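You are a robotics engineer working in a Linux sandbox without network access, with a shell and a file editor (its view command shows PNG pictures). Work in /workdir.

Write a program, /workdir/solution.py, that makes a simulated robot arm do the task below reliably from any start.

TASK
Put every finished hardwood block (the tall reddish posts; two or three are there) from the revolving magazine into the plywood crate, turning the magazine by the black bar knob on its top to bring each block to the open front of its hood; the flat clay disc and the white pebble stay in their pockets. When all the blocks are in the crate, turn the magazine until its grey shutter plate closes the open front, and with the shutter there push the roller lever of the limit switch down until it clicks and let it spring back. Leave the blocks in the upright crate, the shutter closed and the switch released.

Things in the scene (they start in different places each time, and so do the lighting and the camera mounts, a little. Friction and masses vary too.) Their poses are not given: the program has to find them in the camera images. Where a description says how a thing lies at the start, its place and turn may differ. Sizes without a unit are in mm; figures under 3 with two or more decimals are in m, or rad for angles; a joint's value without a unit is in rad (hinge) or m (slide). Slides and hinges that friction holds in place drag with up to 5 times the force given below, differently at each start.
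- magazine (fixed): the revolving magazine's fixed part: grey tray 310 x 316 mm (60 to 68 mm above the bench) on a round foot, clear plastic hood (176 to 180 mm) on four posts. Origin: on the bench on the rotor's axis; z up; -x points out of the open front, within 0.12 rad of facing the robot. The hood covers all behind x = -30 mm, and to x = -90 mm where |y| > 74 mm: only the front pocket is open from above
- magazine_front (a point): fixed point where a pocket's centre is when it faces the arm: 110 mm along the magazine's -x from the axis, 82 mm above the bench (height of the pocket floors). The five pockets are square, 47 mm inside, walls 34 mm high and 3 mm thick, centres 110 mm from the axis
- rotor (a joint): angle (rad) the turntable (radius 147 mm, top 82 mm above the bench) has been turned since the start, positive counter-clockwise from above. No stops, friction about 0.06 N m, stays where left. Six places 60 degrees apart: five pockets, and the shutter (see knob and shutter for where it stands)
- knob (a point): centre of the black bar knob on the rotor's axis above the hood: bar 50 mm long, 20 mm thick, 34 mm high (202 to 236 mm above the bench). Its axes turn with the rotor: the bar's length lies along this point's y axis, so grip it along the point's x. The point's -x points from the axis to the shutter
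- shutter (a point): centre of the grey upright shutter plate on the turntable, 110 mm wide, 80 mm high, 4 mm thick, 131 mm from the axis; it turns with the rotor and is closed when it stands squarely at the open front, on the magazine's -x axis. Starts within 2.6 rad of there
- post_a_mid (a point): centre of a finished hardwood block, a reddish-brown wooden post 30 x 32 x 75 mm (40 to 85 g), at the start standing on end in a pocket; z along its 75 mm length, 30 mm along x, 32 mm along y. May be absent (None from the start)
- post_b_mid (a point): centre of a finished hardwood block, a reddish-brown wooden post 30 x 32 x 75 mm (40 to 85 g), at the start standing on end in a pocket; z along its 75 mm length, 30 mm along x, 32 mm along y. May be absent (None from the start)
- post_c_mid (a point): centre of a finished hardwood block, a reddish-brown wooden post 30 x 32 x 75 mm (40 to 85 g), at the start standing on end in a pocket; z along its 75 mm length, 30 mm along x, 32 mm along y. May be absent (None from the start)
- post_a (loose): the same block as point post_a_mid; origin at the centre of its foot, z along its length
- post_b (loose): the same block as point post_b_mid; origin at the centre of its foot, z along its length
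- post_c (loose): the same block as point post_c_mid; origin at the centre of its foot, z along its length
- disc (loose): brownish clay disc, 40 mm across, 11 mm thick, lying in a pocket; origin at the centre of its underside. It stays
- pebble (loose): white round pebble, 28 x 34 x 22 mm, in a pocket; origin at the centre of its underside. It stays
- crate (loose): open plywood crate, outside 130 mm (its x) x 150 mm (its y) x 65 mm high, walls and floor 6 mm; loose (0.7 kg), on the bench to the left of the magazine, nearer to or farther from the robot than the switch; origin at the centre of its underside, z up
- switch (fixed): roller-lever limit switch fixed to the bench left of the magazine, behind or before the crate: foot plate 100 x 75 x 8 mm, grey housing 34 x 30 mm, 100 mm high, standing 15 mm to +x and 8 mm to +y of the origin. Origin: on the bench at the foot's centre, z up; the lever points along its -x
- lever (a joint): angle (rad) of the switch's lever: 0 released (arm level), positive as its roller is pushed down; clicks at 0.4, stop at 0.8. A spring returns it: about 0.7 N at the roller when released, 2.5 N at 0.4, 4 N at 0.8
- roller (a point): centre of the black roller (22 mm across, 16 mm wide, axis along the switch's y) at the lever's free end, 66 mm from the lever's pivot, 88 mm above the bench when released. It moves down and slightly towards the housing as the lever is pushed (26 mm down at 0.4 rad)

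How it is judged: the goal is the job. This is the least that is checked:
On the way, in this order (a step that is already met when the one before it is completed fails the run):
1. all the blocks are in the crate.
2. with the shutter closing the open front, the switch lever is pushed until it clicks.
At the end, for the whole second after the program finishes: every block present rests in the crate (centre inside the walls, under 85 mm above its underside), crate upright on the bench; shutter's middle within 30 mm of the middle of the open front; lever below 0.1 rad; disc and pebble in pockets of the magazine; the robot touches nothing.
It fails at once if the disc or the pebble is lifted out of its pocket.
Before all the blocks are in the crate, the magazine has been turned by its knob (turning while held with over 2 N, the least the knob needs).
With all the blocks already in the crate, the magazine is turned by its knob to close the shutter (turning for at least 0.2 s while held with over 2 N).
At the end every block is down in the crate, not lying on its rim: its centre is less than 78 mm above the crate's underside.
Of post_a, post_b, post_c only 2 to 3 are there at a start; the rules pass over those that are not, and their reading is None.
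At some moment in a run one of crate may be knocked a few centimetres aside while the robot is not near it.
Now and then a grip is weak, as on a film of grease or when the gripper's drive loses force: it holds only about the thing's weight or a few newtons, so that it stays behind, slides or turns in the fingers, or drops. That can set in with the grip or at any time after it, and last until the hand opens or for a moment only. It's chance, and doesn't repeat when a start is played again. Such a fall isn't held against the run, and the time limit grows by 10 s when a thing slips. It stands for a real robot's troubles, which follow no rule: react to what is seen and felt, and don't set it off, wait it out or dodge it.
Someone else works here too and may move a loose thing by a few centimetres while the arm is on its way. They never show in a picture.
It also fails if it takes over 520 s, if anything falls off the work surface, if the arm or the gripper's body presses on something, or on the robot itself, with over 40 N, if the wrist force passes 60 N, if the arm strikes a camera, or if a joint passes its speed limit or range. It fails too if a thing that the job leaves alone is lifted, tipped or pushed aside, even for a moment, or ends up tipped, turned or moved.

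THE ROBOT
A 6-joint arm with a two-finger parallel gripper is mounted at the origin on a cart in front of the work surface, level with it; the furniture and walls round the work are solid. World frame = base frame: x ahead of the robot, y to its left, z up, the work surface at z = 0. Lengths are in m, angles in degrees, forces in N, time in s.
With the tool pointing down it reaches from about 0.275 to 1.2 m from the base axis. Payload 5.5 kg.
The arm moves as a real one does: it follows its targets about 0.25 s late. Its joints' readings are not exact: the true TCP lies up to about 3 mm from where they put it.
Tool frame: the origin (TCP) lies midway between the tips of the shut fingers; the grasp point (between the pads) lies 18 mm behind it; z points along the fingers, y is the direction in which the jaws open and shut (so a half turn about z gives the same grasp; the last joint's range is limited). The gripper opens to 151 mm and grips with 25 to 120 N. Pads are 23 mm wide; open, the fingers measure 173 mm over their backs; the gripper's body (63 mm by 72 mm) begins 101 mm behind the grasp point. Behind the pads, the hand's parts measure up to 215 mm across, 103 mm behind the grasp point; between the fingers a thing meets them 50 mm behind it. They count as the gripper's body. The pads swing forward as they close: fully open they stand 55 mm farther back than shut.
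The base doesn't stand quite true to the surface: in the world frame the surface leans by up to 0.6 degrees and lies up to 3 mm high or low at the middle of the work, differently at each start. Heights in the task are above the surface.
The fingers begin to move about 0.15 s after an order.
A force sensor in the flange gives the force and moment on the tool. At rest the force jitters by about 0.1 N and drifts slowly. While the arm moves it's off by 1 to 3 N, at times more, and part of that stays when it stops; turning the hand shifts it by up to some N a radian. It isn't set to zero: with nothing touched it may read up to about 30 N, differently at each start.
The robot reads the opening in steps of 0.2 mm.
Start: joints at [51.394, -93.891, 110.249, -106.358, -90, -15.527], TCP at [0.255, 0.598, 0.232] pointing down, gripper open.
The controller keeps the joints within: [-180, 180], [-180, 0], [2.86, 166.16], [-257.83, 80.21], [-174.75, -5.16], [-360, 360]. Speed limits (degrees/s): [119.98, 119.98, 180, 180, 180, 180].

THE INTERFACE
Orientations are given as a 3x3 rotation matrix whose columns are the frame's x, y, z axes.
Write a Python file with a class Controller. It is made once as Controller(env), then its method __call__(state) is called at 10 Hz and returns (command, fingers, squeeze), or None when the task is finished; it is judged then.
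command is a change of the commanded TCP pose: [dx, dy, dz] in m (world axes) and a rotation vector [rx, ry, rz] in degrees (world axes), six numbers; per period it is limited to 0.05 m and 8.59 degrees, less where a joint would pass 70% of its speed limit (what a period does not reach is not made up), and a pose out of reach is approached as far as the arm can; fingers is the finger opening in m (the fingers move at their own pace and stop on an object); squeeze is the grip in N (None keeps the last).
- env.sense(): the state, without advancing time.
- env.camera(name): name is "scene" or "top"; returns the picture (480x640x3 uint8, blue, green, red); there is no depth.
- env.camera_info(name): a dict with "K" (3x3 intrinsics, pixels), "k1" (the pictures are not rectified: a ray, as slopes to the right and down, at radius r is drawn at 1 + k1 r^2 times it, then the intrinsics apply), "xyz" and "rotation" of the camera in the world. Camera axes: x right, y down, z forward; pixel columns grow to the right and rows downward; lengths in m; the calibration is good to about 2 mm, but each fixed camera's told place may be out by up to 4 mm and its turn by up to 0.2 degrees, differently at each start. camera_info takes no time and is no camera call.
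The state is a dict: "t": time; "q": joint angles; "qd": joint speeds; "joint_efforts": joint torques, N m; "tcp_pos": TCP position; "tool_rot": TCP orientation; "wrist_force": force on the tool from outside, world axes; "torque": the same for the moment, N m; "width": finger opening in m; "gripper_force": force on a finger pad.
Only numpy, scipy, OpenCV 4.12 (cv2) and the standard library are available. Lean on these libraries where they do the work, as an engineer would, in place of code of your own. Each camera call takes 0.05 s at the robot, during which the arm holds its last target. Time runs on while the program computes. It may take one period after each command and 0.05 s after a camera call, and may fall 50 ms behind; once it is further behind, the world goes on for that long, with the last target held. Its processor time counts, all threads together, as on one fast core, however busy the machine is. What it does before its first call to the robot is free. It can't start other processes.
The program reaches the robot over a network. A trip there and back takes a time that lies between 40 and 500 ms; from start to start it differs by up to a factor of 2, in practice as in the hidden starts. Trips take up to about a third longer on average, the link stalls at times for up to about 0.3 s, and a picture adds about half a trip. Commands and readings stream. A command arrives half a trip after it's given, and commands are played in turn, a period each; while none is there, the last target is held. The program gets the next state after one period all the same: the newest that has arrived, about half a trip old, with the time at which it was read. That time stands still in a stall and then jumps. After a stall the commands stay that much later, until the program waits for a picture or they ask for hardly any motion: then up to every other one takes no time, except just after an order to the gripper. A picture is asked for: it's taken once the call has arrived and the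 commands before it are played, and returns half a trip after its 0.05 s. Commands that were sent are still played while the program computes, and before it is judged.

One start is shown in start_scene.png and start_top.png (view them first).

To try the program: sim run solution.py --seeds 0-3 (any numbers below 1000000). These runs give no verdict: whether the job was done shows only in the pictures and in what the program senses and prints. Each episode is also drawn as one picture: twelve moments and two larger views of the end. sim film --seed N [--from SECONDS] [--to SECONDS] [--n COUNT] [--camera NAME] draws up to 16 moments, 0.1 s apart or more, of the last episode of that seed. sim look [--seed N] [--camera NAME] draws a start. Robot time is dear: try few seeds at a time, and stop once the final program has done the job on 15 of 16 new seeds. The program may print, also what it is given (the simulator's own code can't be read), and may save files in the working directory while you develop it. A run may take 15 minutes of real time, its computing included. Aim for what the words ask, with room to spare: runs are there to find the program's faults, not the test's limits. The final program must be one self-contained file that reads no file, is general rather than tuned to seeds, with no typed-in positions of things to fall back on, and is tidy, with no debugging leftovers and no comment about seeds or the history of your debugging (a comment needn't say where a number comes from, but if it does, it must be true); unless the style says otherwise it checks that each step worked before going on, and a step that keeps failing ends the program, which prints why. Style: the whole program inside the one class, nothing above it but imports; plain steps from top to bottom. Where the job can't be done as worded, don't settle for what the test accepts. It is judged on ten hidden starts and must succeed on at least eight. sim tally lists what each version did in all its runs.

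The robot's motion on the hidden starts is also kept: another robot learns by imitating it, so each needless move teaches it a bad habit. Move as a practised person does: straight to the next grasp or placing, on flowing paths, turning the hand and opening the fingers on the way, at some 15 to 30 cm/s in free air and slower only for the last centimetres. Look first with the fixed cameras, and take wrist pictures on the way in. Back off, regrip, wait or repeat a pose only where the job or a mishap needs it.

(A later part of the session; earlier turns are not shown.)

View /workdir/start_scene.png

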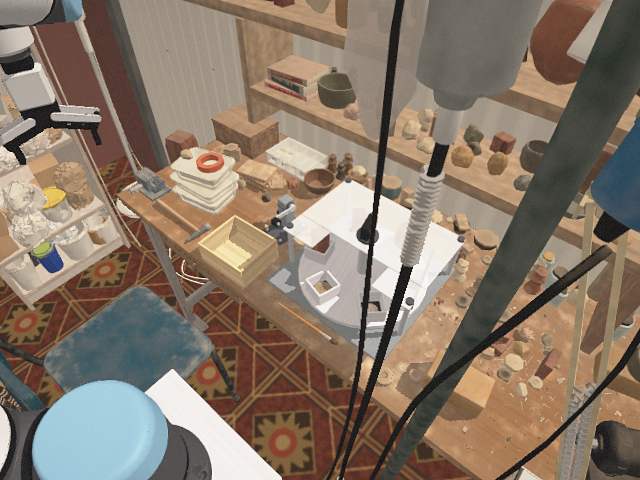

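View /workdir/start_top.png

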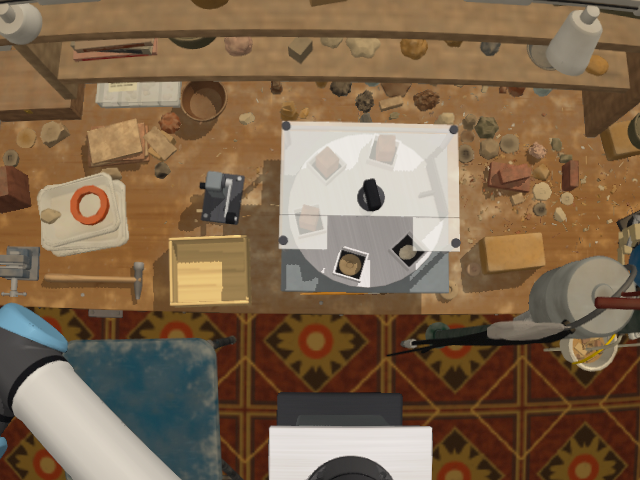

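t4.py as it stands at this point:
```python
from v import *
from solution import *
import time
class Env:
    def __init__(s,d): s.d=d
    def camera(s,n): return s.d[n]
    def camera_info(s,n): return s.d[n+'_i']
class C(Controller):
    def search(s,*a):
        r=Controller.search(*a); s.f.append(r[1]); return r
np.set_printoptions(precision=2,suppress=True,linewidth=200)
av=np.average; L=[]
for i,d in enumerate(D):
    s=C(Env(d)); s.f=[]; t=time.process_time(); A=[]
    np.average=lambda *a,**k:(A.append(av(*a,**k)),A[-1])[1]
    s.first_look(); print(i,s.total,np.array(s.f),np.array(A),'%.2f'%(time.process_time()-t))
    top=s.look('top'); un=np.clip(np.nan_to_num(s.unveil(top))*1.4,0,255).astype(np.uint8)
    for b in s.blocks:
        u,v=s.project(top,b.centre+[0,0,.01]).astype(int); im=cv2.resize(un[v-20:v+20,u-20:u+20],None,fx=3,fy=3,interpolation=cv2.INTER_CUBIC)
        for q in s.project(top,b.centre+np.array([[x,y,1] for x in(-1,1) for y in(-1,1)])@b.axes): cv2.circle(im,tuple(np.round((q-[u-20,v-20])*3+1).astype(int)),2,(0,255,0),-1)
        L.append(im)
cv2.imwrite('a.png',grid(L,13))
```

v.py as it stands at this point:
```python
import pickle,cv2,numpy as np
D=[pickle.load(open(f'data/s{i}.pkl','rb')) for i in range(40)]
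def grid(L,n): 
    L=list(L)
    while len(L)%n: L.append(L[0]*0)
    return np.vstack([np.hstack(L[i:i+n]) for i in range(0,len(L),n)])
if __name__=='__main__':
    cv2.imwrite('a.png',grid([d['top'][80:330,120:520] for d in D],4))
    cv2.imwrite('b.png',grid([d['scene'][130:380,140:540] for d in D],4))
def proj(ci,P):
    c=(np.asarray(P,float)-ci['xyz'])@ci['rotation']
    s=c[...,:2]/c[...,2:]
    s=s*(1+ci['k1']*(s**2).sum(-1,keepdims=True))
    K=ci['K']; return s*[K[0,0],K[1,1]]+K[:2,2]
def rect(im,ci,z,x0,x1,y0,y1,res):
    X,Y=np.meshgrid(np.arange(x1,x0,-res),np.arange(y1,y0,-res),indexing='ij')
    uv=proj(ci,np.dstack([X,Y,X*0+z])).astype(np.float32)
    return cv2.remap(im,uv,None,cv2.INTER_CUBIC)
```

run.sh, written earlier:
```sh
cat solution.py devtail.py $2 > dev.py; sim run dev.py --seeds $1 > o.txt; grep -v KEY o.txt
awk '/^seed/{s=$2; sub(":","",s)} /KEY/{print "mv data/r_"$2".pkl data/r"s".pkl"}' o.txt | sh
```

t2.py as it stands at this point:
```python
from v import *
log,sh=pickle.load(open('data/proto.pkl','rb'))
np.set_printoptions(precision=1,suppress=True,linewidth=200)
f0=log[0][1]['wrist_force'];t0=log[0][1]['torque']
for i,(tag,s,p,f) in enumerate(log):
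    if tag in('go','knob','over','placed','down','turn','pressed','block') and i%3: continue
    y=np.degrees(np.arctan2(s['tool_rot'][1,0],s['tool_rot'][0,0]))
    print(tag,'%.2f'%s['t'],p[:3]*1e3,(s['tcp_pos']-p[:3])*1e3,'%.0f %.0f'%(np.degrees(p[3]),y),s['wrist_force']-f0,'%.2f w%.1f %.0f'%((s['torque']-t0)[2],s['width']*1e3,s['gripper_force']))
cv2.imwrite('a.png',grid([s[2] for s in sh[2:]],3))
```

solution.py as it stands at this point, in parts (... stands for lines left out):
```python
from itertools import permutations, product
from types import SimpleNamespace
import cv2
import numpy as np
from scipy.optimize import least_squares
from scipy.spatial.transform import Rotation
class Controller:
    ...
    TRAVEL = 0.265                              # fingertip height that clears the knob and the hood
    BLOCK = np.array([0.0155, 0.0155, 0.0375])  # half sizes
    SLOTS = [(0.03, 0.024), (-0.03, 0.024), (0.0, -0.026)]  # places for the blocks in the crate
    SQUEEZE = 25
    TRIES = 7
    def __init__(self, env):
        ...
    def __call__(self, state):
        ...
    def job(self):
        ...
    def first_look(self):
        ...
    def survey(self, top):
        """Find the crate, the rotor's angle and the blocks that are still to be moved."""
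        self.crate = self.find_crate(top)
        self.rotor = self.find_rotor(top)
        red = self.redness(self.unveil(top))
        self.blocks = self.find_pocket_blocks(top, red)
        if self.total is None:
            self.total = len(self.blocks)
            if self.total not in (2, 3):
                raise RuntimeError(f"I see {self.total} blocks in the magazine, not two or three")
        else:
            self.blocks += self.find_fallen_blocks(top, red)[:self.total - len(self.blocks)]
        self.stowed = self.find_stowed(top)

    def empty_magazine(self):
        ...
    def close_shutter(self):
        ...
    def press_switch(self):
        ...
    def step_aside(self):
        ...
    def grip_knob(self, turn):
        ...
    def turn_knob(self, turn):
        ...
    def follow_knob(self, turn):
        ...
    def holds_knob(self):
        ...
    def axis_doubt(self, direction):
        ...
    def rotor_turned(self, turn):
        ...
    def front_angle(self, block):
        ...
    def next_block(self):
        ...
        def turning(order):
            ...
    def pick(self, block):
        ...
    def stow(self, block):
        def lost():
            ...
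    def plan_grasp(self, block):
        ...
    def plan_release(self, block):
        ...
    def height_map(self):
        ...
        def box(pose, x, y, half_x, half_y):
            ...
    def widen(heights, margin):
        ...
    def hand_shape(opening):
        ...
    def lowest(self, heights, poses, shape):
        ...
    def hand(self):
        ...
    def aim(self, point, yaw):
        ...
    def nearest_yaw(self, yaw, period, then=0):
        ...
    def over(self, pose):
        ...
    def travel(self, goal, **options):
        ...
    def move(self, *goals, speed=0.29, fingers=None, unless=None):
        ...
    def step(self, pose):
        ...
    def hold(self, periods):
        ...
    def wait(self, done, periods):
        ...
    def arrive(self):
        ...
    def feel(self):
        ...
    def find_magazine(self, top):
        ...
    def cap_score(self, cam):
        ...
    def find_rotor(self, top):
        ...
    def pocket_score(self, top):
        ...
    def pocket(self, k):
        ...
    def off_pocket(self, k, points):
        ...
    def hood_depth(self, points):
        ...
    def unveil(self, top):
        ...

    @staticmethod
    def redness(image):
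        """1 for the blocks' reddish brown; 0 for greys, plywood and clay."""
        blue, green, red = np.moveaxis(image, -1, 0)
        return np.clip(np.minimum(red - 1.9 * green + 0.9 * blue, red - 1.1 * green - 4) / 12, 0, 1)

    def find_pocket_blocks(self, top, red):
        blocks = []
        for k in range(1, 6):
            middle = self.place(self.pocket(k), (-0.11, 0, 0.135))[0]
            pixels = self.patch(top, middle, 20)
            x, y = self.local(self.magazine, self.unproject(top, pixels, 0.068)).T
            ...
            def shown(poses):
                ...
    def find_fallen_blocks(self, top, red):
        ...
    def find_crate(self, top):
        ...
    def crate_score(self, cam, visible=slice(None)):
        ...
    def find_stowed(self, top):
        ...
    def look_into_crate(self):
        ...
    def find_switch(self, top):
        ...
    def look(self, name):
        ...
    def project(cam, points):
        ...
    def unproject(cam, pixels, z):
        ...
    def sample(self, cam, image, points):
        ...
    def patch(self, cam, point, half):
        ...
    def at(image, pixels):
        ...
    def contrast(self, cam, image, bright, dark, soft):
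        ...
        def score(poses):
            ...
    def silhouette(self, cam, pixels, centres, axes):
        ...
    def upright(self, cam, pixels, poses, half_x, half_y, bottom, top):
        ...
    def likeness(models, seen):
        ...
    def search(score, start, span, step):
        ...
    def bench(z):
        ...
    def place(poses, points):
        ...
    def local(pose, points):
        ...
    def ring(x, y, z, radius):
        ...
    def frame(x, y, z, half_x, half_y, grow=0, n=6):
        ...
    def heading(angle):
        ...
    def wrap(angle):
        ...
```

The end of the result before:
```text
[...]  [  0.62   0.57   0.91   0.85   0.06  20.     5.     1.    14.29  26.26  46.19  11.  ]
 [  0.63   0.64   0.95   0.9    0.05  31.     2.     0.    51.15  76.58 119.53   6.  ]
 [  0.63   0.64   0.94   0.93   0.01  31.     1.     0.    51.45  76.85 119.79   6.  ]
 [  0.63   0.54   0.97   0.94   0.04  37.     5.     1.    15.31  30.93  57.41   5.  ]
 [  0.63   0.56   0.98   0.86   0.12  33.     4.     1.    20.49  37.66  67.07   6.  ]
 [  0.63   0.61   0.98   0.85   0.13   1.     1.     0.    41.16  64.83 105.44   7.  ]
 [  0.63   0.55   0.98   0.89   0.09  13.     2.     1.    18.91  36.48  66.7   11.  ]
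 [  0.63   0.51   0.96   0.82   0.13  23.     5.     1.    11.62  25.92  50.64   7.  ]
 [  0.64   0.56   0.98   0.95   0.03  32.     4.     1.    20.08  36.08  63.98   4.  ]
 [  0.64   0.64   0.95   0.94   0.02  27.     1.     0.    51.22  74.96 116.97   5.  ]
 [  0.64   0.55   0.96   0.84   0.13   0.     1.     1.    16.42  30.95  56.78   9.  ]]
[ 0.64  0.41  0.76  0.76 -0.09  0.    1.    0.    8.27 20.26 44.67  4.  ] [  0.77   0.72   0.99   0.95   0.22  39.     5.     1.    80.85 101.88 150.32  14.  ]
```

```bash
cd /workdir; cat > ed.py <<'E'
def edit(*pairs):
    s=open('solution.py').read()
    for a,b in zip(pairs[::2],pairs[1::2]):
        assert s.count(a)==1,(s.count(a),a); s=s.replace(a,b)
    open('solution.py','w').write(s)
def method(name,text):
    import re
    s=open('solution.py').read()
    i=s.index('    def %s('%name); m=re.search(r'\n\n    (def |@|# ---)',s[i:])
    open('solution.py','w').write(s[:i]+text.strip('\n')+s[i+m.start():])
E
python3 - <<'E'
from ed import *
edit("""        red = self.redness(self.unveil(top))
        self.blocks = self.find_pocket_blocks(top, red)""","""        clear = self.unveil(top)
        self.blocks = self.find_pocket_blocks(top, clear)""","self.find_fallen_blocks(top, red)[","self.find_fallen_blocks(top, clear)[")
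method('find_pocket_blocks','''
    def find_pocket_blocks(self, top, image):
        """Fit a standing block to whatever is brown in each pocket; the yellowest find is the disc."""
        brown = np.maximum(self.redness(image), np.clip((image[..., 2] - 1.4 * image[..., 0] - 8) / 16, 0, 1))
        finds = []
        for k in range(1, 6):
            middle = self.place(self.pocket(k), (-0.11, 0, 0.135))[0]
            pixels = self.patch(top, middle, 20)
            x, y = self.local(self.magazine, self.unproject(top, pixels, 0.068)).T
            pixels = pixels[(x < 0.135) & (np.abs(y) < 0.155) & np.isfinite(self.at(brown, pixels))]
            seen, mouth = self.at(brown, pixels), self.off_pocket(k, self.unproject(top, pixels, 0.116)) < 0.0235

            def shown(poses):
                head, whole = (self.upright(top, pixels, poses, *self.BLOCK[:2], z, 0.157) for z in (0.116, 0.082))
                return np.maximum(head, whole * mouth)

            pose, fit = self.search(lambda p: self.likeness(shown(p), seen), (*middle[:2], 0),
                                    (0.003, 0.003, np.pi / 4), (0.003, 0.003, np.pi / 16))
            if fit > 0.6:
                blue, green, red = (shown(pose[None])[0] * seen) @ self.at(image, pixels)
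                axes = Rotation.from_euler("z", pose[2]).apply(np.diag(self.BLOCK))
                finds.append(SimpleNamespace(centre=np.r_[pose[:2], 0.1195], axes=axes, in_pocket=True,
                                             on_rotor=True, hue=(red - green) / (red - blue)))
        disc = np.clip(min((find.hue for find in finds), default=0), 0.5, 0.58)
        return [find for find in finds if find.hue > disc]
''')
E
OMP_NUM_THREADS=1 OPENBLAS_NUM_THREADS=1 python3 t4.py | awk '{printf "%s:%s ",$1,$2}'; sh run.sh 0-1
cat > lg.py <<'E'
import pickle,sys,numpy as np
log,sh=pickle.load(open('data/r%s.pkl'%sys.argv[1],'rb'))
np.set_printoptions(precision=1,suppress=True,linewidth=200)
f0=log[0]['st']['wrist_force']; last=None
for i,l in enumerate(log):
    s=l['st']
    show=(float(sys.argv[2])<=s['t']<=float(sys.argv[3]) and i%int((sys.argv+[1])[4])==0) if len(sys.argv)>2 else l['tag']!=last
    if show: print(' '.join(' '.join(map(str,[l['tag'].replace('empty_magazine/',''),'%.2f'%s['t'],l['pose'][:3]*1e3,(s['tcp_pos']-l['pose'][:3])*1e3,'%.0f %.0f'%(np.degrees(l['pose'][3]),np.degrees(l['hand'][3])),s['wrist_force']-f0,'f%.1f w%.1f %.1f'%(l['f']*1e3,s['width']*1e3,s['gripper_force']),'cpu%.2f'%l['cpu'] if l['cpu']>.04 else ''])).split()))
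    last=l['tag']
E
python3 lg.py 0;  python3 lg.py 0 4.4 10
```

```text
0:2 1:2 2:2 3:3 4:2 5:3 6:2 7:3 8:2 9:2 10:3 11:2 12:2 13:3 14:2 15:2 16:2 17:2 18:2 19:2 20:3 21:2 22:3 23:2 24:3 25:3 26:2 27:3 28:3 29:2 30:2 31:3 32:3 33:3 34:2 35:2 36:3 37:2 38:3 39:2 seed 0: ran (50.43 s, 0.53 s of it while the program computed)
  peaks (forces smoothed over 0.04 s; joint_speed as a share of its limit): {'wrist_N': 28.05, 'joint_speed': 0.41}
  printed:
    Done: blocks in the crate, shutter closed, switch pressed and released.
seed 1: stopped at 4.73 s: the arm or the gripper's body pressed on something with over 40 N (arm forearm on hanging_motor_grey_c0) (4.73 s, 0.21 s of it while the program computed)
  peaks (forces smoothed over 0.04 s; joint_speed as a share of its limit): {'wrist_N': 10.91, 'joint_speed': 0.3}
seed 0 drawn, picture: /workdir/pics/film_43_0.png
seed 1 drawn, picture: /workdir/pics/film_43_1.png
2 run
grip_knob/travel/move 0.00 [258.5 590.4 232.4] [-3.7 7.6 -0.4] 66 67 [0. 0. 0.] f150.8 w150.8 0.0 cpu0.27
grip_knob/hold 4.66 [551. -7.8 206. ] [-30.1 66.2 54.1] -29 -18 [ 9.4 -12.7 -0.1] f60.0 w60.1 0.0
grip_knob/follow_knob 4.76 [551. -7.8 206. ] [-19.5 44.1 52. ] -29 -22 [ 8.8 -13.8 0.4] f29.8 w60.1 0.0
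turn_knob/follow_knob 7.58 [550.3 -9.3 206. ] [-0. -0. 0.4] -27 -29 [ -8.8 -27.8 12.8] f0.0 w19.2 24.7
turn_knob 12.16 [550. -9.5 206. ] [0. 0.1 0.4] 144 139 [-19.5 -2.4 9.9] f52.0 w19.2 24.7
turn_knob/hold 12.22 [550. -9.5 206. ] [0. 0.1 0.4] 144 141 [-19.8 -2.7 10.2] f52.0 w19.2 24.6
pick/travel/move 12.47 [550. -9.5 209.4] [ 0. 0.1 -2.9] 144 143 [-19.5 -3.3 9.7] f52.0 w19.2 24.6
pick/hold 14.07 [440.7 3.6 123. ] [11.2 -1.7 92.5] 151 151 [-13.5 -6.7 1. ] f52.0 w52.0 0.0
pick/wait/hold 14.47 [440.7 3.6 123. ] [ 1. -0.2 24.3] 151 151 [-12.8 -7.7 -0.4] f0.0 w52.0 0.0 cpu0.11
stow/travel/move 15.46 [440.7 3.6 126.5] [ 0.8 -0.3 -2.6] 151 151 [-15.9 -6.7 14.7] f0.0 w31.2 27.1
stow/hold 17.87 [611.1 274.9 166. ] [-16.9 -30.5 84.9] 173 171 [-12.3 -10. -0.1] f0.0 w31.2 25.3
stow/move 17.97 [611.1 274.9 162.6] [ -8.9 -16.8 74.6] 173 172 [-12.7 -9.8 0.7] f0.0 w31.2 25.3
stow/wait/hold 19.86 [611.1 274.9 49. ] [ 0.6 0.1 81. ] 173 173 [-13.8 -12.4 -0.9] f0.0 w31.2 25.3
stow/hold 20.28 [611.1 274.9 49. ] [ 0.2 0. 22.8] 173 173 [-13.6 -12.6 -0.5] f41.2 w31.2 25.3
grip_knob/travel/move 20.60 [611.1 274.9 52.9] [-0.1 -0. -0. ] 173 173 [-12.6 -11.8 -0.8] f41.2 w31.2 25.3
grip_knob/hold 23.09 [550.2 -9.7 206. ] [16.3 68. 57.6] 144 151 [-13.8 -7.6 0.2] f60.0 w60.1 0.0
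grip_knob/follow_knob 23.18 [550.2 -9.7 206. ] [12. 48.8 55.1] 144 149 [-14.6 -6.9 -0.4] f21.5 w60.1 0.0
turn_knob/follow_knob 24.41 [550.2 -9.7 206. ] [-0. -0. 0.4] 146 144 [-16.9 -6. 6.5] f0.0 w19.2 26.5
turn_knob 26.23 [550.3 -9.6 206. ] [-0. 0. 0.4] 202 199 [-17.7 -14.5 8. ] f52.0 w19.2 26.5
turn_knob/hold 26.32 [550.3 -9.6 206. ] [-0. 0.1 0.4] 202 201 [-17.6 -14.7 7.9] f52.0 w19.2 26.5
pick/travel/move 26.51 [550.3 -9.6 209.4] [-0. 0.1 -3. ] 202 202 [-17.6 -14.9 8.3] f52.0 w19.2 26.5
pick/hold 28.12 [440.1 3.6 123. ] [ 24. -3.4 116.1] 220 216 [-11. -18.6 1.2] f52.0 w52.0 0.0
pick/wait/hold 28.42 [440.1 3.6 123. ] [ 3.9 -0.8 58.9] 220 219 [-10.7 -19.6 0.6] f0.0 w52.0 0.0 cpu0.10
stow/travel/move 29.66 [440.1 3.6 126.3] [ 0.5 -0.2 -2.6] 220 220 [-11.9 -18.5 11.7] f0.0 w29.3 26.4
stow/hold 32.07 [551.6 281.9 166. ] [-13.8 -40.1 88.7] 173 180 [-12.8 -11.8 0.4] f0.0 w29.3 25.1
stow/move 32.17 [551.6 281.9 162.6] [ -6.9 -21.8 78.9] 173 177 [-13.1 -11.3 1.3] f0.0 w29.3 25.1
stow/wait/hold 34.14 [551.6 281.9 49. ] [ 0.6 0.1 70.2] 173 173 [-12.8 -12.3 -0.1] f0.0 w29.3 25.0
stow/hold 34.42 [551.6 281.9 49. ] [ 0.4 0.1 29. ] 173 173 [-13.7 -12.7 -0.9] f39.3 w29.3 25.0
close_shutter/grip_knob/travel/move 34.64 [551.6 281.9 52.9] [ 0. -0. 7.] 173 173 [-13.3 -11.6 -0.3] f39.3 w29.3 25.0
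close_shutter/grip_knob/hold 37.23 [550.1 -9.6 206. ] [ 2. 56.5 55.9] 202 197 [-11.7 -16.9 0.5] f60.0 w60.1 0.0
close_shutter/grip_knob/follow_knob 37.33 [550.1 -9.6 206. ] [ 1.7 36.8 51.6] 202 199 [-10.7 -17.3 0.8] f21.5 w60.1 0.0
close_shutter/turn_knob/follow_knob 38.42 [550.2 -9.6 206. ] [ 0. -0. 0.3] 204 202 [-19.5 -15.7 14.4] f0.0 w19.2 24.4 cpu0.11
close_shutter/turn_knob 41.17 [550.1 -9.4 206. ] [ 0. -0. 0.4] 263 259 [ -7. -20. 8.4] f52.0 w19.2 27.3
close_shutter/turn_knob/hold 41.34 [550.1 -9.4 206. ] [0. 0. 0.4] 263 262 [ -6.6 -20. 8.1] f52.0 w19.2 27.2
press_switch/travel/move 41.52 [550.1 -9.4 209.4] [ 0. 0. -3.] 263 263 [ -6.7 -19.9 7.9] f52.0 w19.2 27.2
press_switch/move 43.88 [385.4 294.7 115.8] [ 13.8 -21.1 118.3] 261 261 [ -0.9 -21.9 1. ] f0.0 w0.0 0.0
press_switch/arrive/wait/hold 45.71 [389.7 294. 62.8] [-4.3 0.7 44.2] 261 261 [ -1.8 -21.4 0.9] f0.0 w-0.0 0.0
press_switch/feel/hold 46.58 [389.7 294. 62.8] [0.3 0.1 2.2] 261 261 [ 1.3 -23.1 5.1] f0.0 w0.0 2.5
press_switch/move 46.76 [389.3 294.1 66.3] [ 1.2 0. -2.3] 261 261 [ 1.3 -23.5 5.8] f0.0 w0.0 2.7
press_switch/arrive/wait/hold 47.68 [385.4 294.7 139. ] [ 2.9 -0.4 -64.4] 261 261 [ -3.6 -21.3 1.7] f0.0 w-0.0 1.0
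press_switch/feel/hold 48.41 [385.4 294.7 139. ] [ 0.3 0.1 -3.4] 261 261 [ -0.9 -21.3 -0.3] f0.0 w-0.0 0.0
48.63 [385.4 294.7 139. ] [ 0.1 0. -0.7] 261 261 [ -1.3 -22.2 -0.5] f0.0 w-0.0 0.0
grip_knob/travel/move 4.42 [551. -7.8 207.8] [-58.5 124.7 50.6] -29 -9 [ 8. -9.7 -0.3] f60.0 w60.1 0.0
grip_knob/travel/move 4.55 [551. -7.8 206. ] [-42.8 92.6 53.9] -29 -14 [ 9.8 -9.7 -1. ] f60.0 w60.1 0.0
grip_knob/hold 4.66 [551. -7.8 206. ] [-30.1 66.2 54.1] -29 -18 [ 9.4 -12.7 -0.1] f60.0 w60.1 0.0
grip_knob/follow_knob 4.76 [551. -7.8 206. ] [-19.5 44.1 52. ] -29 -22 [ 8.8 -13.8 0.4] f29.8 w60.1 0.0
grip_knob/follow_knob 4.85 [551. -7.8 206. ] [-11.7 27.4 47. ] -29 -24 [ 9.2 -14.9 0.1] f29.2 w60.1 0.0
grip_knob/follow_knob 4.89 [551. -7.8 206. ] [-8.9 21.4 43.7] -29 -25 [ 9.3 -14.1 0.8] f28.8 w60.1 0.0
grip_knob/follow_knob 5.07 [551. -7.8 206. ] [-2.6 6.7 26.1] -29 -28 [ 9. -14.8 -0.9] f28.2 w60.1 0.0
grip_knob/follow_knob 5.12 [551. -7.8 206. ] [-1.8 4.7 21.2] -29 -28 [ 7.8 -14.1 -0.5] f27.8 w60.1 0.0
grip_knob/follow_knob 5.22 [551. -7.8 206. ] [-0.9 2.3 12.9] -29 -28 [ 9. -14.6 0.2] f27.2 w60.1 0.0
grip_knob/follow_knob 5.36 [551. -7.8 206. ] [-0.4 0.9 5.4] -29 -28 [ 8.4 -13.5 -0. ] f26.8 w60.1 0.0
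grip_knob/follow_knob 5.38 [551. -7.8 206. ] [-0.3 0.7 4.5] -29 -28 [ 8.6 -13.3 -0. ] f26.2 w60.1 0.0
grip_knob/follow_knob 5.48 [551. -7.8 206. ] [-0.2 0.4 2.3] -29 -28 [ 8.5 -14.1 -0.1] f25.8 w58.4 0.0
grip_knob/follow_knob 5.68 [551. -7.8 206. ] [-0. 0.1 0.5] -29 -29 [ 8.6 -13.9 0.3] f25.2 w29.1 0.0
grip_knob/follow_knob 5.77 [551. -7.8 206. ] [-0. 0.1 0.3] -29 -29 [ 8.6 -14. -0.2] f24.7 w28.6 0.0
grip_knob/follow_knob 5.82 [551. -7.8 206. ] [-0. 0. 0.2] -29 -29 [ 8.7 -13.8 0. ] f24.2 w28.2 0.0
grip_knob/follow_knob 5.97 [551. -7.8 206. ] [-0. 0. 0.1] -29 -29 [ 8.5 -13.9 0.1] f23.7 w27.5 0.0
grip_knob/follow_knob 6.08 [551. -7.8 206. ] [0. 0. 0.] -29 -29 [ 8.5 -14. 0.1] f23.2 w27.0 0.0
grip_knob/follow_knob 6.17 [551. -7.8 206. ] [-0. 0. 0.] -29 -29 [ 8.3 -13.8 0.1] f22.7 w26.8 0.0
grip_knob/follow_knob 6.23 [551. -7.8 206. ] [0. 0. 0.] -29 -29 [ 8.5 -13.9 0.1] f22.2 w26.3 0.0
grip_knob/follow_knob 6.36 [551. -7.8 206. ] [0. 0. 0.] -29 -29 [ 8.6 -13.9 -0.2] f21.7 w25.6 0.0
grip_knob/follow_knob 6.47 [551. -7.8 206. ] [-0. 0. 0.] -29 -29 [ 8.4 -13.8 0.1] f21.2 w25.2 0.0
grip_knob/follow_knob 6.58 [551. -7.8 206. ] [-0. 0. 0.] -29 -29 [ 8.7 -13.8 0.1] f20.7 w24.5 0.0
grip_knob/follow_knob 6.68 [551. -7.8 206. ] [ 0. -0. 0.] -29 -29 [ 7.8 -15.2 1.1] f20.2 w24.0 1.1
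grip_knob/follow_knob 6.74 [550.9 -8. 206. ] [ 0. -0. 0.] -29 -29 [ 7. -15.2 0.9] f0.0 w23.8 1.0
grip_knob/follow_knob 6.87 [550.8 -8.1 206. ] [ 0. -0. 0.1] -29 -29 [ 5.2 -16.8 1.9] f0.0 w23.3 2.1
grip_knob/follow_knob 6.95 [550.8 -8.2 206. ] [ 0. -0. 0.1] -29 -29 [ 3.6 -18.3 3.5] f0.0 w22.9 3.2
grip_knob/follow_knob 7.05 [550.7 -8.4 206. ] [ 0. -0. 0.1] -29 -29 [ 2. -20.2 4.4] f0.0 w22.4 4.3
grip_knob/follow_knob 7.17 [550.6 -8.5 206. ] [ 0. -0. 0.2] -29 -29 [ 0.1 -21.5 5.6] f0.0 w21.9 5.5
grip_knob/follow_knob 7.22 [550.5 -8.7 206. ] [ 0. -0. 0.2] -29 -29 [ -2. -23.2 6.8] f0.0 w21.5 6.7
grip_knob/follow_knob 7.31 [550.5 -8.8 206. ] [ 0.1 -0. 0.2] -29 -29 [ -3.7 -25.1 8. ] f0.0 w21.0 8.0
grip_knob/follow_knob 7.47 [550.4 -9. 206. ] [ 0.1 -0. 0.3] -29 -29 [ -4.7 -26.2 8.6] f0.0 w20.6 8.7
turn_knob/follow_knob 7.58 [550.3 -9.3 206. ] [-0. -0. 0.4] -27 -29 [ -8.8 -27.8 12.8] f0.0 w19.2 24.7
turn_knob/follow_knob 7.66 [550.3 -9.3 206. ] [-0. -0. 0.4] -25 -29 [ -8. -26.8 12.5] f0.0 w19.2 24.6
turn_knob/follow_knob 7.78 [550.3 -9.3 206. ] [-0. -0. 0.4] -24 -29 [ -6.8 -25.5 11.7] f0.0 w19.2 24.5
turn_knob/follow_knob 7.88 [550.3 -9.3 206. ] [-0. -0.1 0.4] -22 -29 [ -5.9 -24.2 11.5] f0.0 w19.2 24.4
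turn_knob/follow_knob 7.97 [550.3 -9.3 206. ] [-0. -0.1 0.4] -21 -29 [ -5.1 -23.3 11.2] f0.0 w19.2 24.4
turn_knob/follow_knob 8.06 [550.2 -9.3 206. ] [-0. -0.1 0.4] -19 -29 [ -4. -22.3 10.8] f0.0 w19.2 24.3
turn_knob/follow_knob 8.17 [550.2 -9.4 206. ] [-0.1 -0.1 0.4] -17 -29 [ -3.1 -20.8 10.6] f0.0 w19.2 24.3
turn_knob/follow_knob 8.28 [550.2 -9.4 206. ] [-0.1 -0.1 0.4] -16 -28 [ -1.7 -18.9 10. ] f0.0 w19.2 24.0
turn_knob/follow_knob 8.38 [550.2 -9.5 206. ] [-0.1 -0.1 0.4] -14 -28 [ -1.3 -17.7 9.8] f0.0 w19.2 24.1
turn_knob/follow_knob 8.43 [550.2 -9.5 206. ] [-0. -0. 0.4] -12 -27 [ -1.2 -16.9 10.3] f0.0 w19.2 24.1
turn_knob/follow_knob 8.53 [550.1 -9.6 206. ] [0. 0.1 0.4] -11 -26 [ -0.7 -15.5 9.8] f0.0 w19.2 24.2
turn_knob/follow_knob 8.68 [550.1 -9.8 206. ] [0. 0.2 0.4] -9 -23 [ -0.3 -15.1 9.5] f0.0 w19.2 24.2
turn_knob/follow_knob 8.78 [550.1 -9.8 206. ] [0.1 0.2 0.4] -7 -22 [ 1. -14.3 9.6] f0.0 w19.2 24.2
turn_knob/follow_knob 8.87 [550.1 -9.9 206. ] [0.1 0.3 0.4] -4 -20 [ -0.1 -13.6 9.4] f0.0 w19.2 24.1
turn_knob/follow_knob 8.97 [550.1 -9.9 206. ] [0.1 0.3 0.4] -2 -19 [ 0.3 -14.2 10.1] f0.0 w19.2 24.1
turn_knob/follow_knob 9.08 [550.1 -9.9 206. ] [0. 0.3 0.4] 1 -17 [ -0.3 -13.1 9.8] f0.0 w19.2 24.2
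turn_knob/follow_knob 9.18 [550.1 -10. 206. ] [0. 0.3 0.4] 5 -15 [ 0.8 -11.9 9.9] f0.0 w19.2 24.2
turn_knob/follow_knob 9.28 [550.1 -10. 206. ] [0. 0.3 0.4] 9 -14 [ 1.1 -10.7 10.3] f0.0 w19.2 24.2
turn_knob/follow_knob 9.32 [550.1 -10. 206. ] [0. 0.4 0.4] 14 -13 [ 1.5 -10.3 9.5] f0.0 w19.2 24.2
turn_knob/follow_knob 9.41 [550.1 -10.1 206. ] [-0. 0.4 0.4] 19 -12 [ 1.5 -9.3 9.6] f0.0 w19.2 24.2
turn_knob/follow_knob 9.56 [550.2 -10.1 206. ] [-0.1 0.4 0.4] 25 -9 [ 2.4 -7.7 9.1] f0.0 w19.2 24.3
turn_knob/follow_knob 9.68 [550.2 -10.2 206. ] [-0.1 0.5 0.4] 32 -6 [ 2.5 -7.1 9.5] f0.0 w19.2 24.3
turn_knob/follow_knob 9.78 [550.2 -10.2 206. ] [-0.1 0.5 0.4] 39 -4 [ 2.1 -6. 9.5] f0.0 w19.2 24.3
turn_knob/follow_knob 9.87 [550.3 -10.2 206. ] [-0.2 0.5 0.4] 46 -1 [ 2. -4.9 9.3] f0.0 w19.2 24.4
turn_knob/follow_knob 9.97 [550.3 -10.2 206. ] [-0.2 0.5 0.4] 53 2 [ 0.9 -4.3 9.1] f0.0 w19.2 24.4
```

View /workdir/pics/film_43_0.png

View /workdir/pics/film_43_1.png

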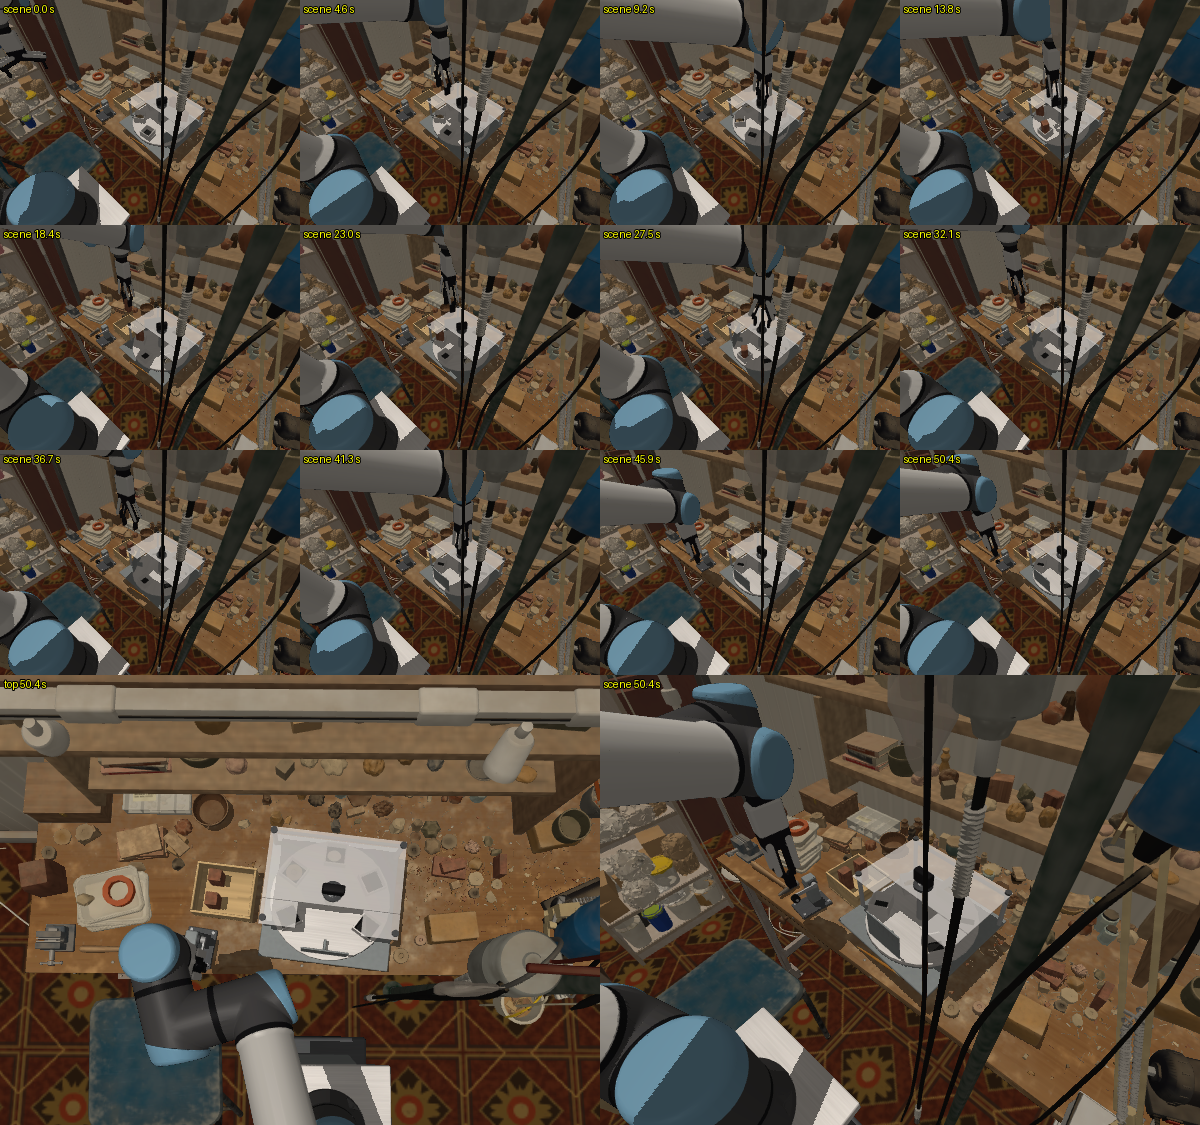

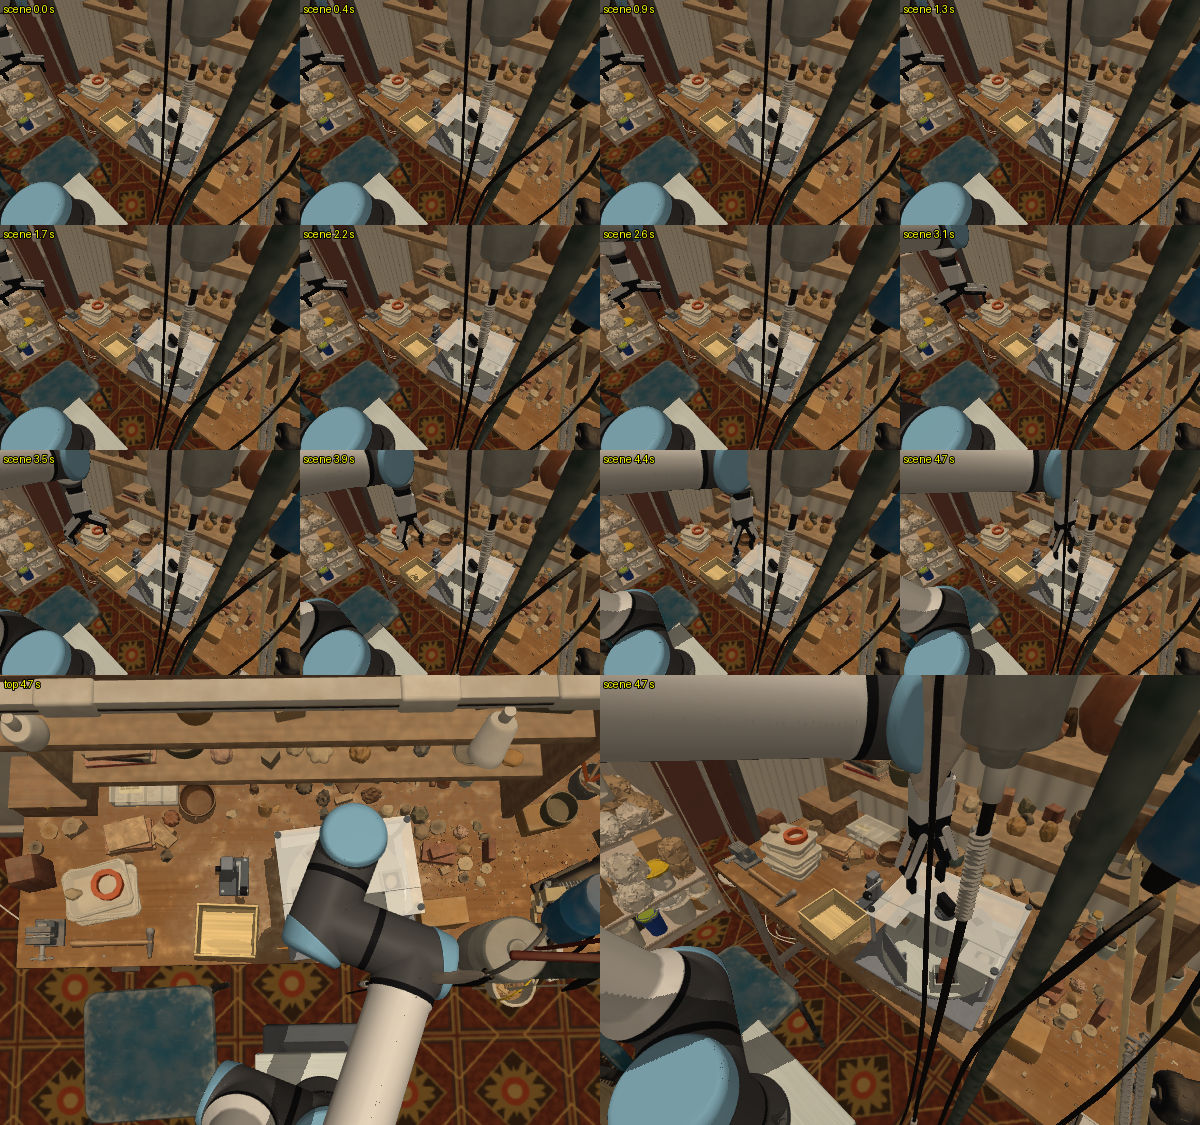

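```bash
cd /workdir; cat > t6.py <<'E'
from v import *
log,sh=pickle.load(open('data/proto.pkl','rb'))
d=D[0]
def wrist(q):
    q=np.radians(q); r=.6127*np.cos(q[1])+.57155*np.cos(q[1]+q[2]); z=.1807-.6127*np.sin(q[1])-.57155*np.sin(q[1]+q[2]); return r,z,q[0]
for tag in ('go','open','grip','rel'):
    s=[l[1] for l in log if l[0]==tag][0]; r,z,a=wrist(s['q']); p=s['tcp_pos']; print(tag,s['q'].round(1),r,z,p[0]*np.cos(a)+p[1]*np.sin(a)-r,z-p[2])
def ax(im,x0,y0,w,h,f):
    o=cv2.resize(im[y0:y0+h,x0:x0+w],None,fx=f,fy=f,interpolation=cv2.INTER_CUBIC)
    for x in range(x0,x0+w,20): cv2.putText(o,'|%d'%x,((x-x0)*f,10),0,.35,(0,255,0))
    for y in range(y0,y0+h,20): cv2.putText(o,'_%d'%y,(0,(y-y0)*f),0,.35,(0,255,0))
    return o
cv2.imwrite('a.png',grid([ax(sh[2][2],440,220,200,160,4),ax(sh[3][2],380,0,200,160,4),ax(d['top'],440,220,200,160,4),ax(sh[3][2],240,0,200,160,4)],2))
M=np.mean([rect(x['top'],x['top_i'],.75,.15,.5,-.35,0,.0005) for x in D],0); cv2.imwrite('b.png',M.astype(np.uint8))
E
python3 t6.py
```

View /workdir/a.png

View /workdir/b.png

```text
go [  51.4  -93.9  110.2 -106.4  -90.   -15.5] 0.5068383600811327 0.6310135517089416 0.11944917681742595 0.39900860652152537
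open [ -19.5 -103.4  121.  -107.6  -89.9 -342.2] 0.40297839657386403 0.6035255735798323 0.11893880720572214 0.39914298060901543
grip [ -22.6 -113.3  135.6 -112.3  -90.  -353.2] 0.28635379075740325 0.5264856362561099 0.11920277678308311 0.3990286437914454
rel [   8.   -86.7  124.  -127.5  -90.  -255.5] 0.48997808161032613 0.4459800557839512 0.1212114290170358 0.3983357581643814
```

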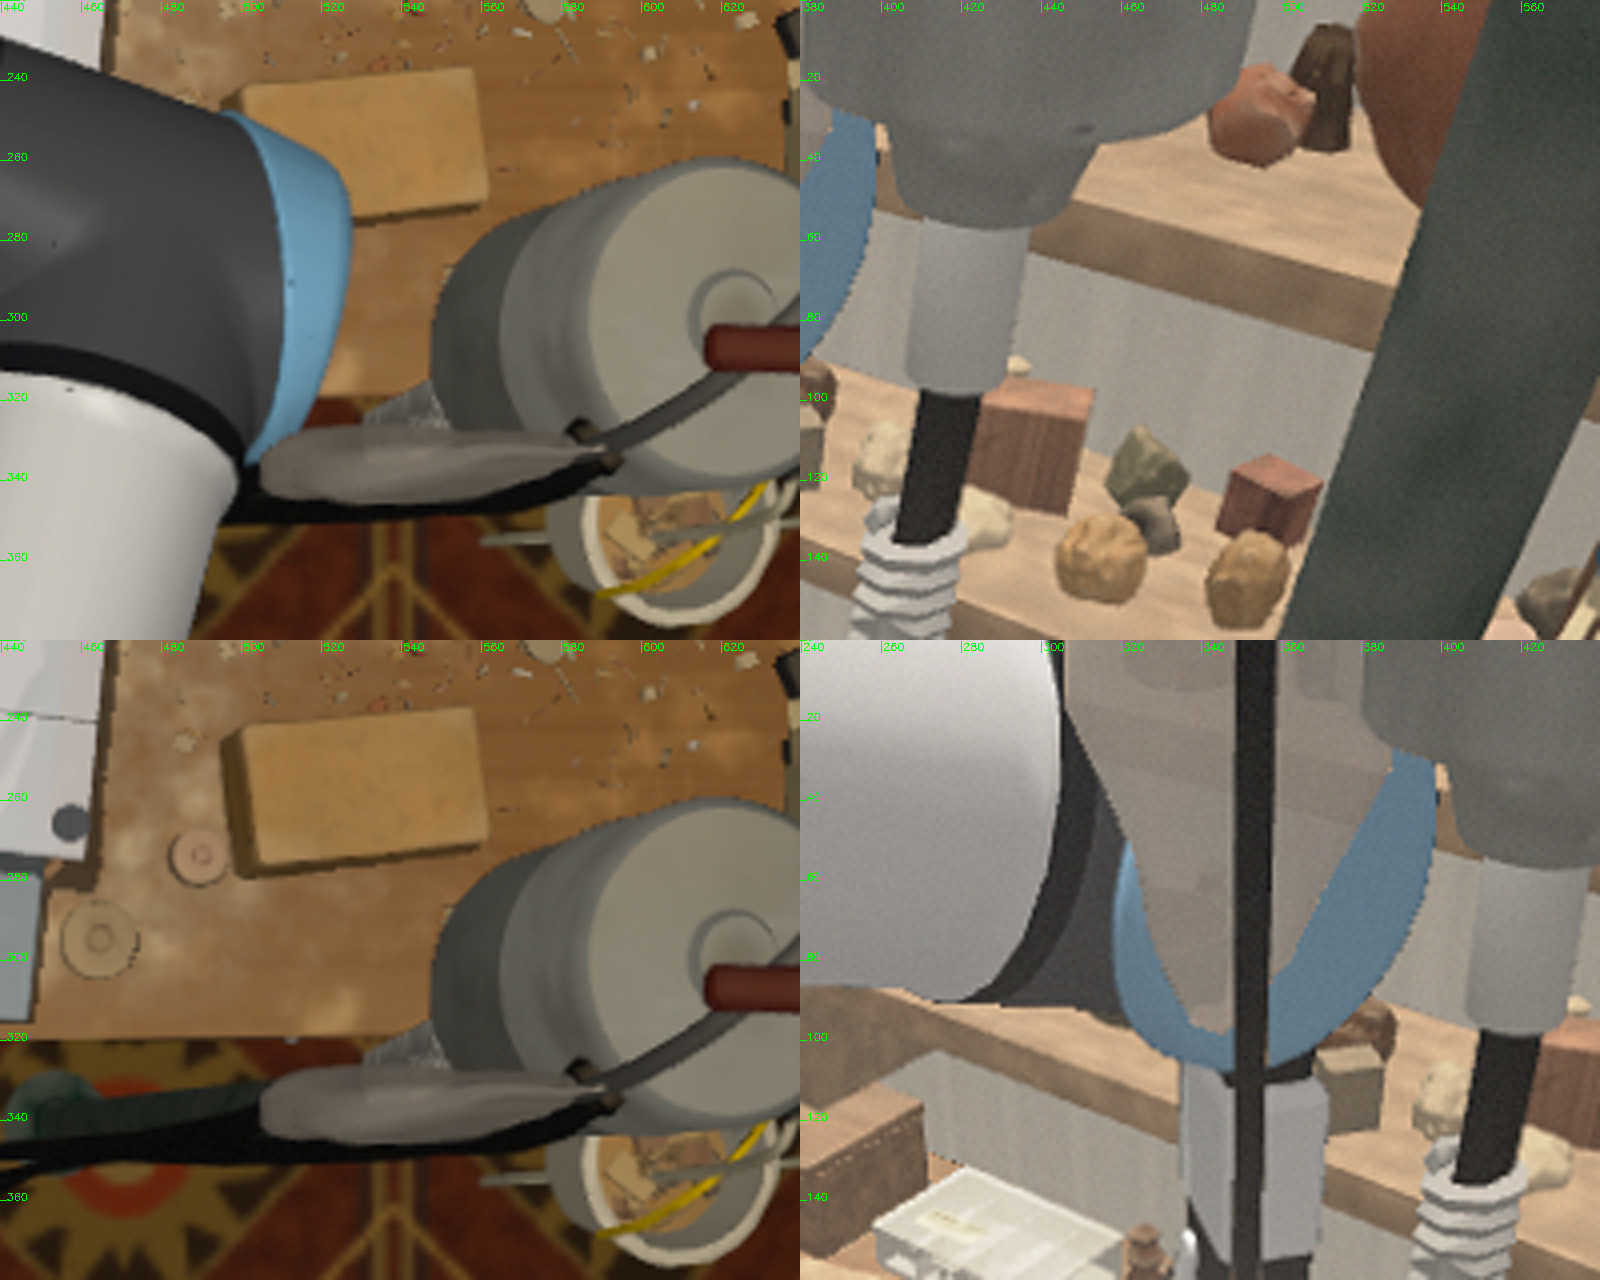

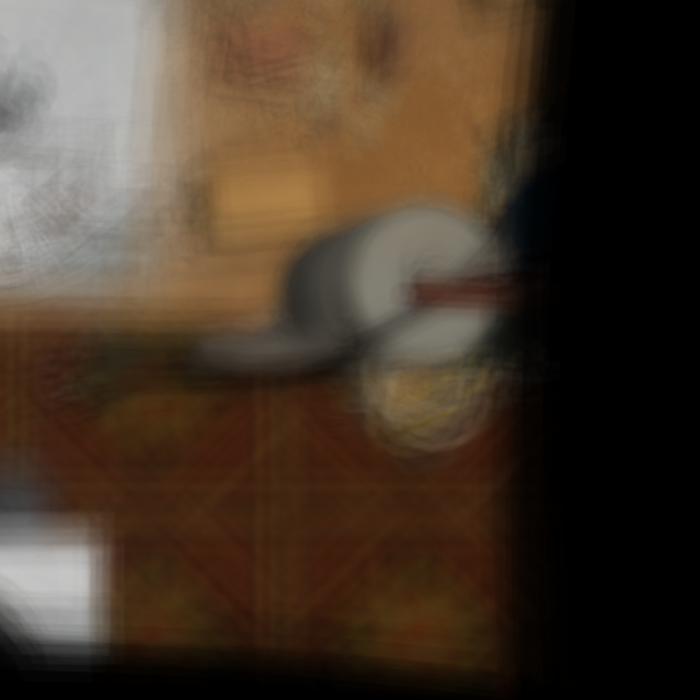

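```bash
cd /workdir; cat > t7.py <<'E'
from v import *
from scipy.optimize import least_squares
d=D[0]; T,S=d['top_i'],d['scene_i']
a=np.linspace(0,2*np.pi,120)
def hull(c,P): return cv2.convexHull(proj(c,P).astype(np.float32))
def cyl(x,y,r,z0,z1): return np.vstack([np.c_[x+r*np.cos(a),y+r*np.sin(a),a*0+z] for z in (z0,z1)])
def dist(h,L): return [cv2.pointPolygonTest(h,(float(u),float(v)),True) for u,v in L]
def res(p):
    P=cyl(*p[:5])
    return dist(hull(T,P),[(547,308),(552,287),(565,275),(590,266),(619,259),(610,343),(550,326)])+dist(hull(S,P),[(380,2),(380,16),(388,26),(460,35),(480,28),(490,14),(493,2)])+dist(hull(S,cyl(p[0],p[1],p[5],p[6],p[3])),[(402,35),(403,46),(420,57),(443,52),(452,38)])+dist(hull(S,cyl(p[0],p[1],p[7],p[8],p[3])),[(409,60),(406,92),(418,98),(432,93),(437,60)])
r=least_squares(res,[.358,-.225,.04,.63,.76,.018,.6,.01,.57],diff_step=1e-3); print(r.x,np.round(r.fun,1))
# forearm cap in arm frame
log,sh=pickle.load(open('data/proto.pkl','rb'))
from solution import Controller as C
from types import SimpleNamespace as N
q=np.radians(-19.5)
P=C.unproject(N(**T),[(497,248),(510,254),(522,261),(527,272),(527,285),(523,305),(517,325),(501,336)],.6035)
print((C.local(np.array([0,0,q]),P)-[.403,0]).round(3))
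for x,y in [(.551,-.009),(.53,-.04),(.532,-.062),(.58,-.07),(.525,-.075),(.55,-.04)]:
  for xx,nm in((x,'knob'),(x-.11,'front')):
    R=np.hypot(xx,y); q=np.arctan2(y,xx)-np.arcsin(.174/R); r0=np.sqrt(R*R-.174**2)-.1195
    print(nm,x,y,'motor rel wrist',(C.local(np.array([0,0,q]),r.x[:2])-[r0,0]).round(3))
class Env:
    def __init__(s,d): s.d=d
    def camera(s,n): return s.d[n]
    def camera_info(s,n): return s.d[n+'_i']
M=[]
for d in D:
    s=C(Env(d)); s.first_look(); x,y=s.axis; R=np.hypot(x,y); q=np.arctan2(y,x)-np.arcsin(.174/R); r0=np.sqrt(R*R-.174**2)-.1195
    M.append([len(M),x,y,s.magazine[2],*(C.local(np.array([0,0,q]),r.x[:2])-[r0,0])])
np.set_printoptions(precision=3,suppress=True); M=np.array(M); print(M[np.argsort(-M[:,5])]); np.save('mag',M)
E
python3 t7.py
```

```text
[ 0.36177671 -0.20932319  0.03470225  0.60361216  0.79155685  0.09927354
  0.6         0.011489    0.87991176] [ 7.6  2.1 -3.7 -4.7 -2.5 -6.5  4.7 -3.5 -2.6  6.1 18.4  0.2 -6.8 -7.4
 -9.2  1.8 12.4  5.3 -9.9  0.9 -2.2 -2.2  2.1  0.7]
[[ 0.048  0.026]
 [ 0.046  0.01 ]
 [ 0.043 -0.007]
 [ 0.033 -0.016]
 [ 0.019 -0.021]
 [-0.005 -0.023]
 [-0.029 -0.024]
 [-0.047 -0.01 ]]
knob 0.551 -0.009 motor rel wrist [ 0.007 -0.078]
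front 0.551 -0.009 motor rel wrist [ 0.13  -0.041]
knob 0.53 -0.04 motor rel wrist [ 0.032 -0.048]
front 0.53 -0.04 motor rel wrist [ 0.153 -0.002]
knob 0.532 -0.062 motor rel wrist [ 0.03  -0.032]
front 0.532 -0.062 motor rel wrist [0.148 0.017]
knob 0.58 -0.07 motor rel wrist [-0.022 -0.043]
front 0.58 -0.07 motor rel wrist [ 0.095 -0.001]
knob 0.525 -0.075 motor rel wrist [ 0.036 -0.02 ]
front 0.525 -0.075 motor rel wrist [0.152 0.033]
knob 0.55 -0.04 motor rel wrist [ 0.011 -0.055]
front 0.55 -0.04 motor rel wrist [ 0.131 -0.012]
[[25.     0.542 -0.09  -0.03   0.016 -0.016]
 [ 1.     0.545 -0.07   0.107  0.016 -0.031]
 [27.     0.545 -0.056 -0.04   0.016 -0.041]
 [31.     0.557 -0.061 -0.01   0.003 -0.042]
 [ 9.     0.575 -0.069  0.065 -0.017 -0.042]
 [20.     0.551 -0.056  0.01   0.009 -0.043]
 [13.     0.556 -0.058  0.057  0.004 -0.043]
 [10.     0.57  -0.063 -0.087 -0.012 -0.045]
 [26.     0.551 -0.052  0.048  0.01  -0.046]
 [24.     0.543 -0.049  0.     0.018 -0.046]
 [17.     0.568 -0.059 -0.032 -0.009 -0.046]
 [38.     0.557 -0.054  0.033  0.003 -0.047]
 [14.     0.546 -0.048  0.088  0.015 -0.048]
 [11.     0.537 -0.041 -0.113  0.025 -0.05 ]
 [30.     0.545 -0.044  0.022  0.016 -0.05 ]
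 [ 3.     0.555 -0.046  0.02   0.006 -0.052]
 [22.     0.545 -0.039  0.035  0.016 -0.054]
 [16.     0.56  -0.045 -0.035 -0.    -0.054]
 [35.     0.547 -0.037  0.107  0.014 -0.056]
 [ 2.     0.547 -0.037 -0.103  0.014 -0.056]
 [ 8.     0.55  -0.031  0.067  0.01  -0.061]
 [ 4.     0.571 -0.038 -0.105 -0.012 -0.062]
 [34.     0.542 -0.021 -0.087  0.018 -0.066]
 [39.     0.55  -0.024 -0.048  0.01  -0.066]
 [23.     0.562 -0.027 -0.098 -0.003 -0.068]
 [37.     0.565 -0.026  0.05  -0.006 -0.069]
 [28.     0.57  -0.027 -0.11  -0.012 -0.069]
 [33.     0.56  -0.022 -0.057 -0.001 -0.071]
 [21.     0.569 -0.024 -0.098 -0.011 -0.072]
 [29.     0.546 -0.015 -0.052  0.013 -0.072]
 [32.     0.544 -0.014 -0.042  0.015 -0.072]
 [36.     0.572 -0.02  -0.013 -0.014 -0.075]
 [19.     0.552 -0.012 -0.105  0.007 -0.076]
 [ 7.     0.549 -0.011 -0.067  0.01  -0.076]
 [ 5.     0.566 -0.016 -0.052 -0.008 -0.076]
 [ 0.     0.551 -0.008 -0.12   0.007 -0.079]
 [15.     0.556 -0.01  -0.107  0.002 -0.079]
 [12.     0.552 -0.005 -0.08   0.006 -0.081]
 [18.     0.546 -0.001 -0.1    0.012 -0.082]
 [ 6.     0.566 -0.005 -0.028 -0.01  -0.084]]
```

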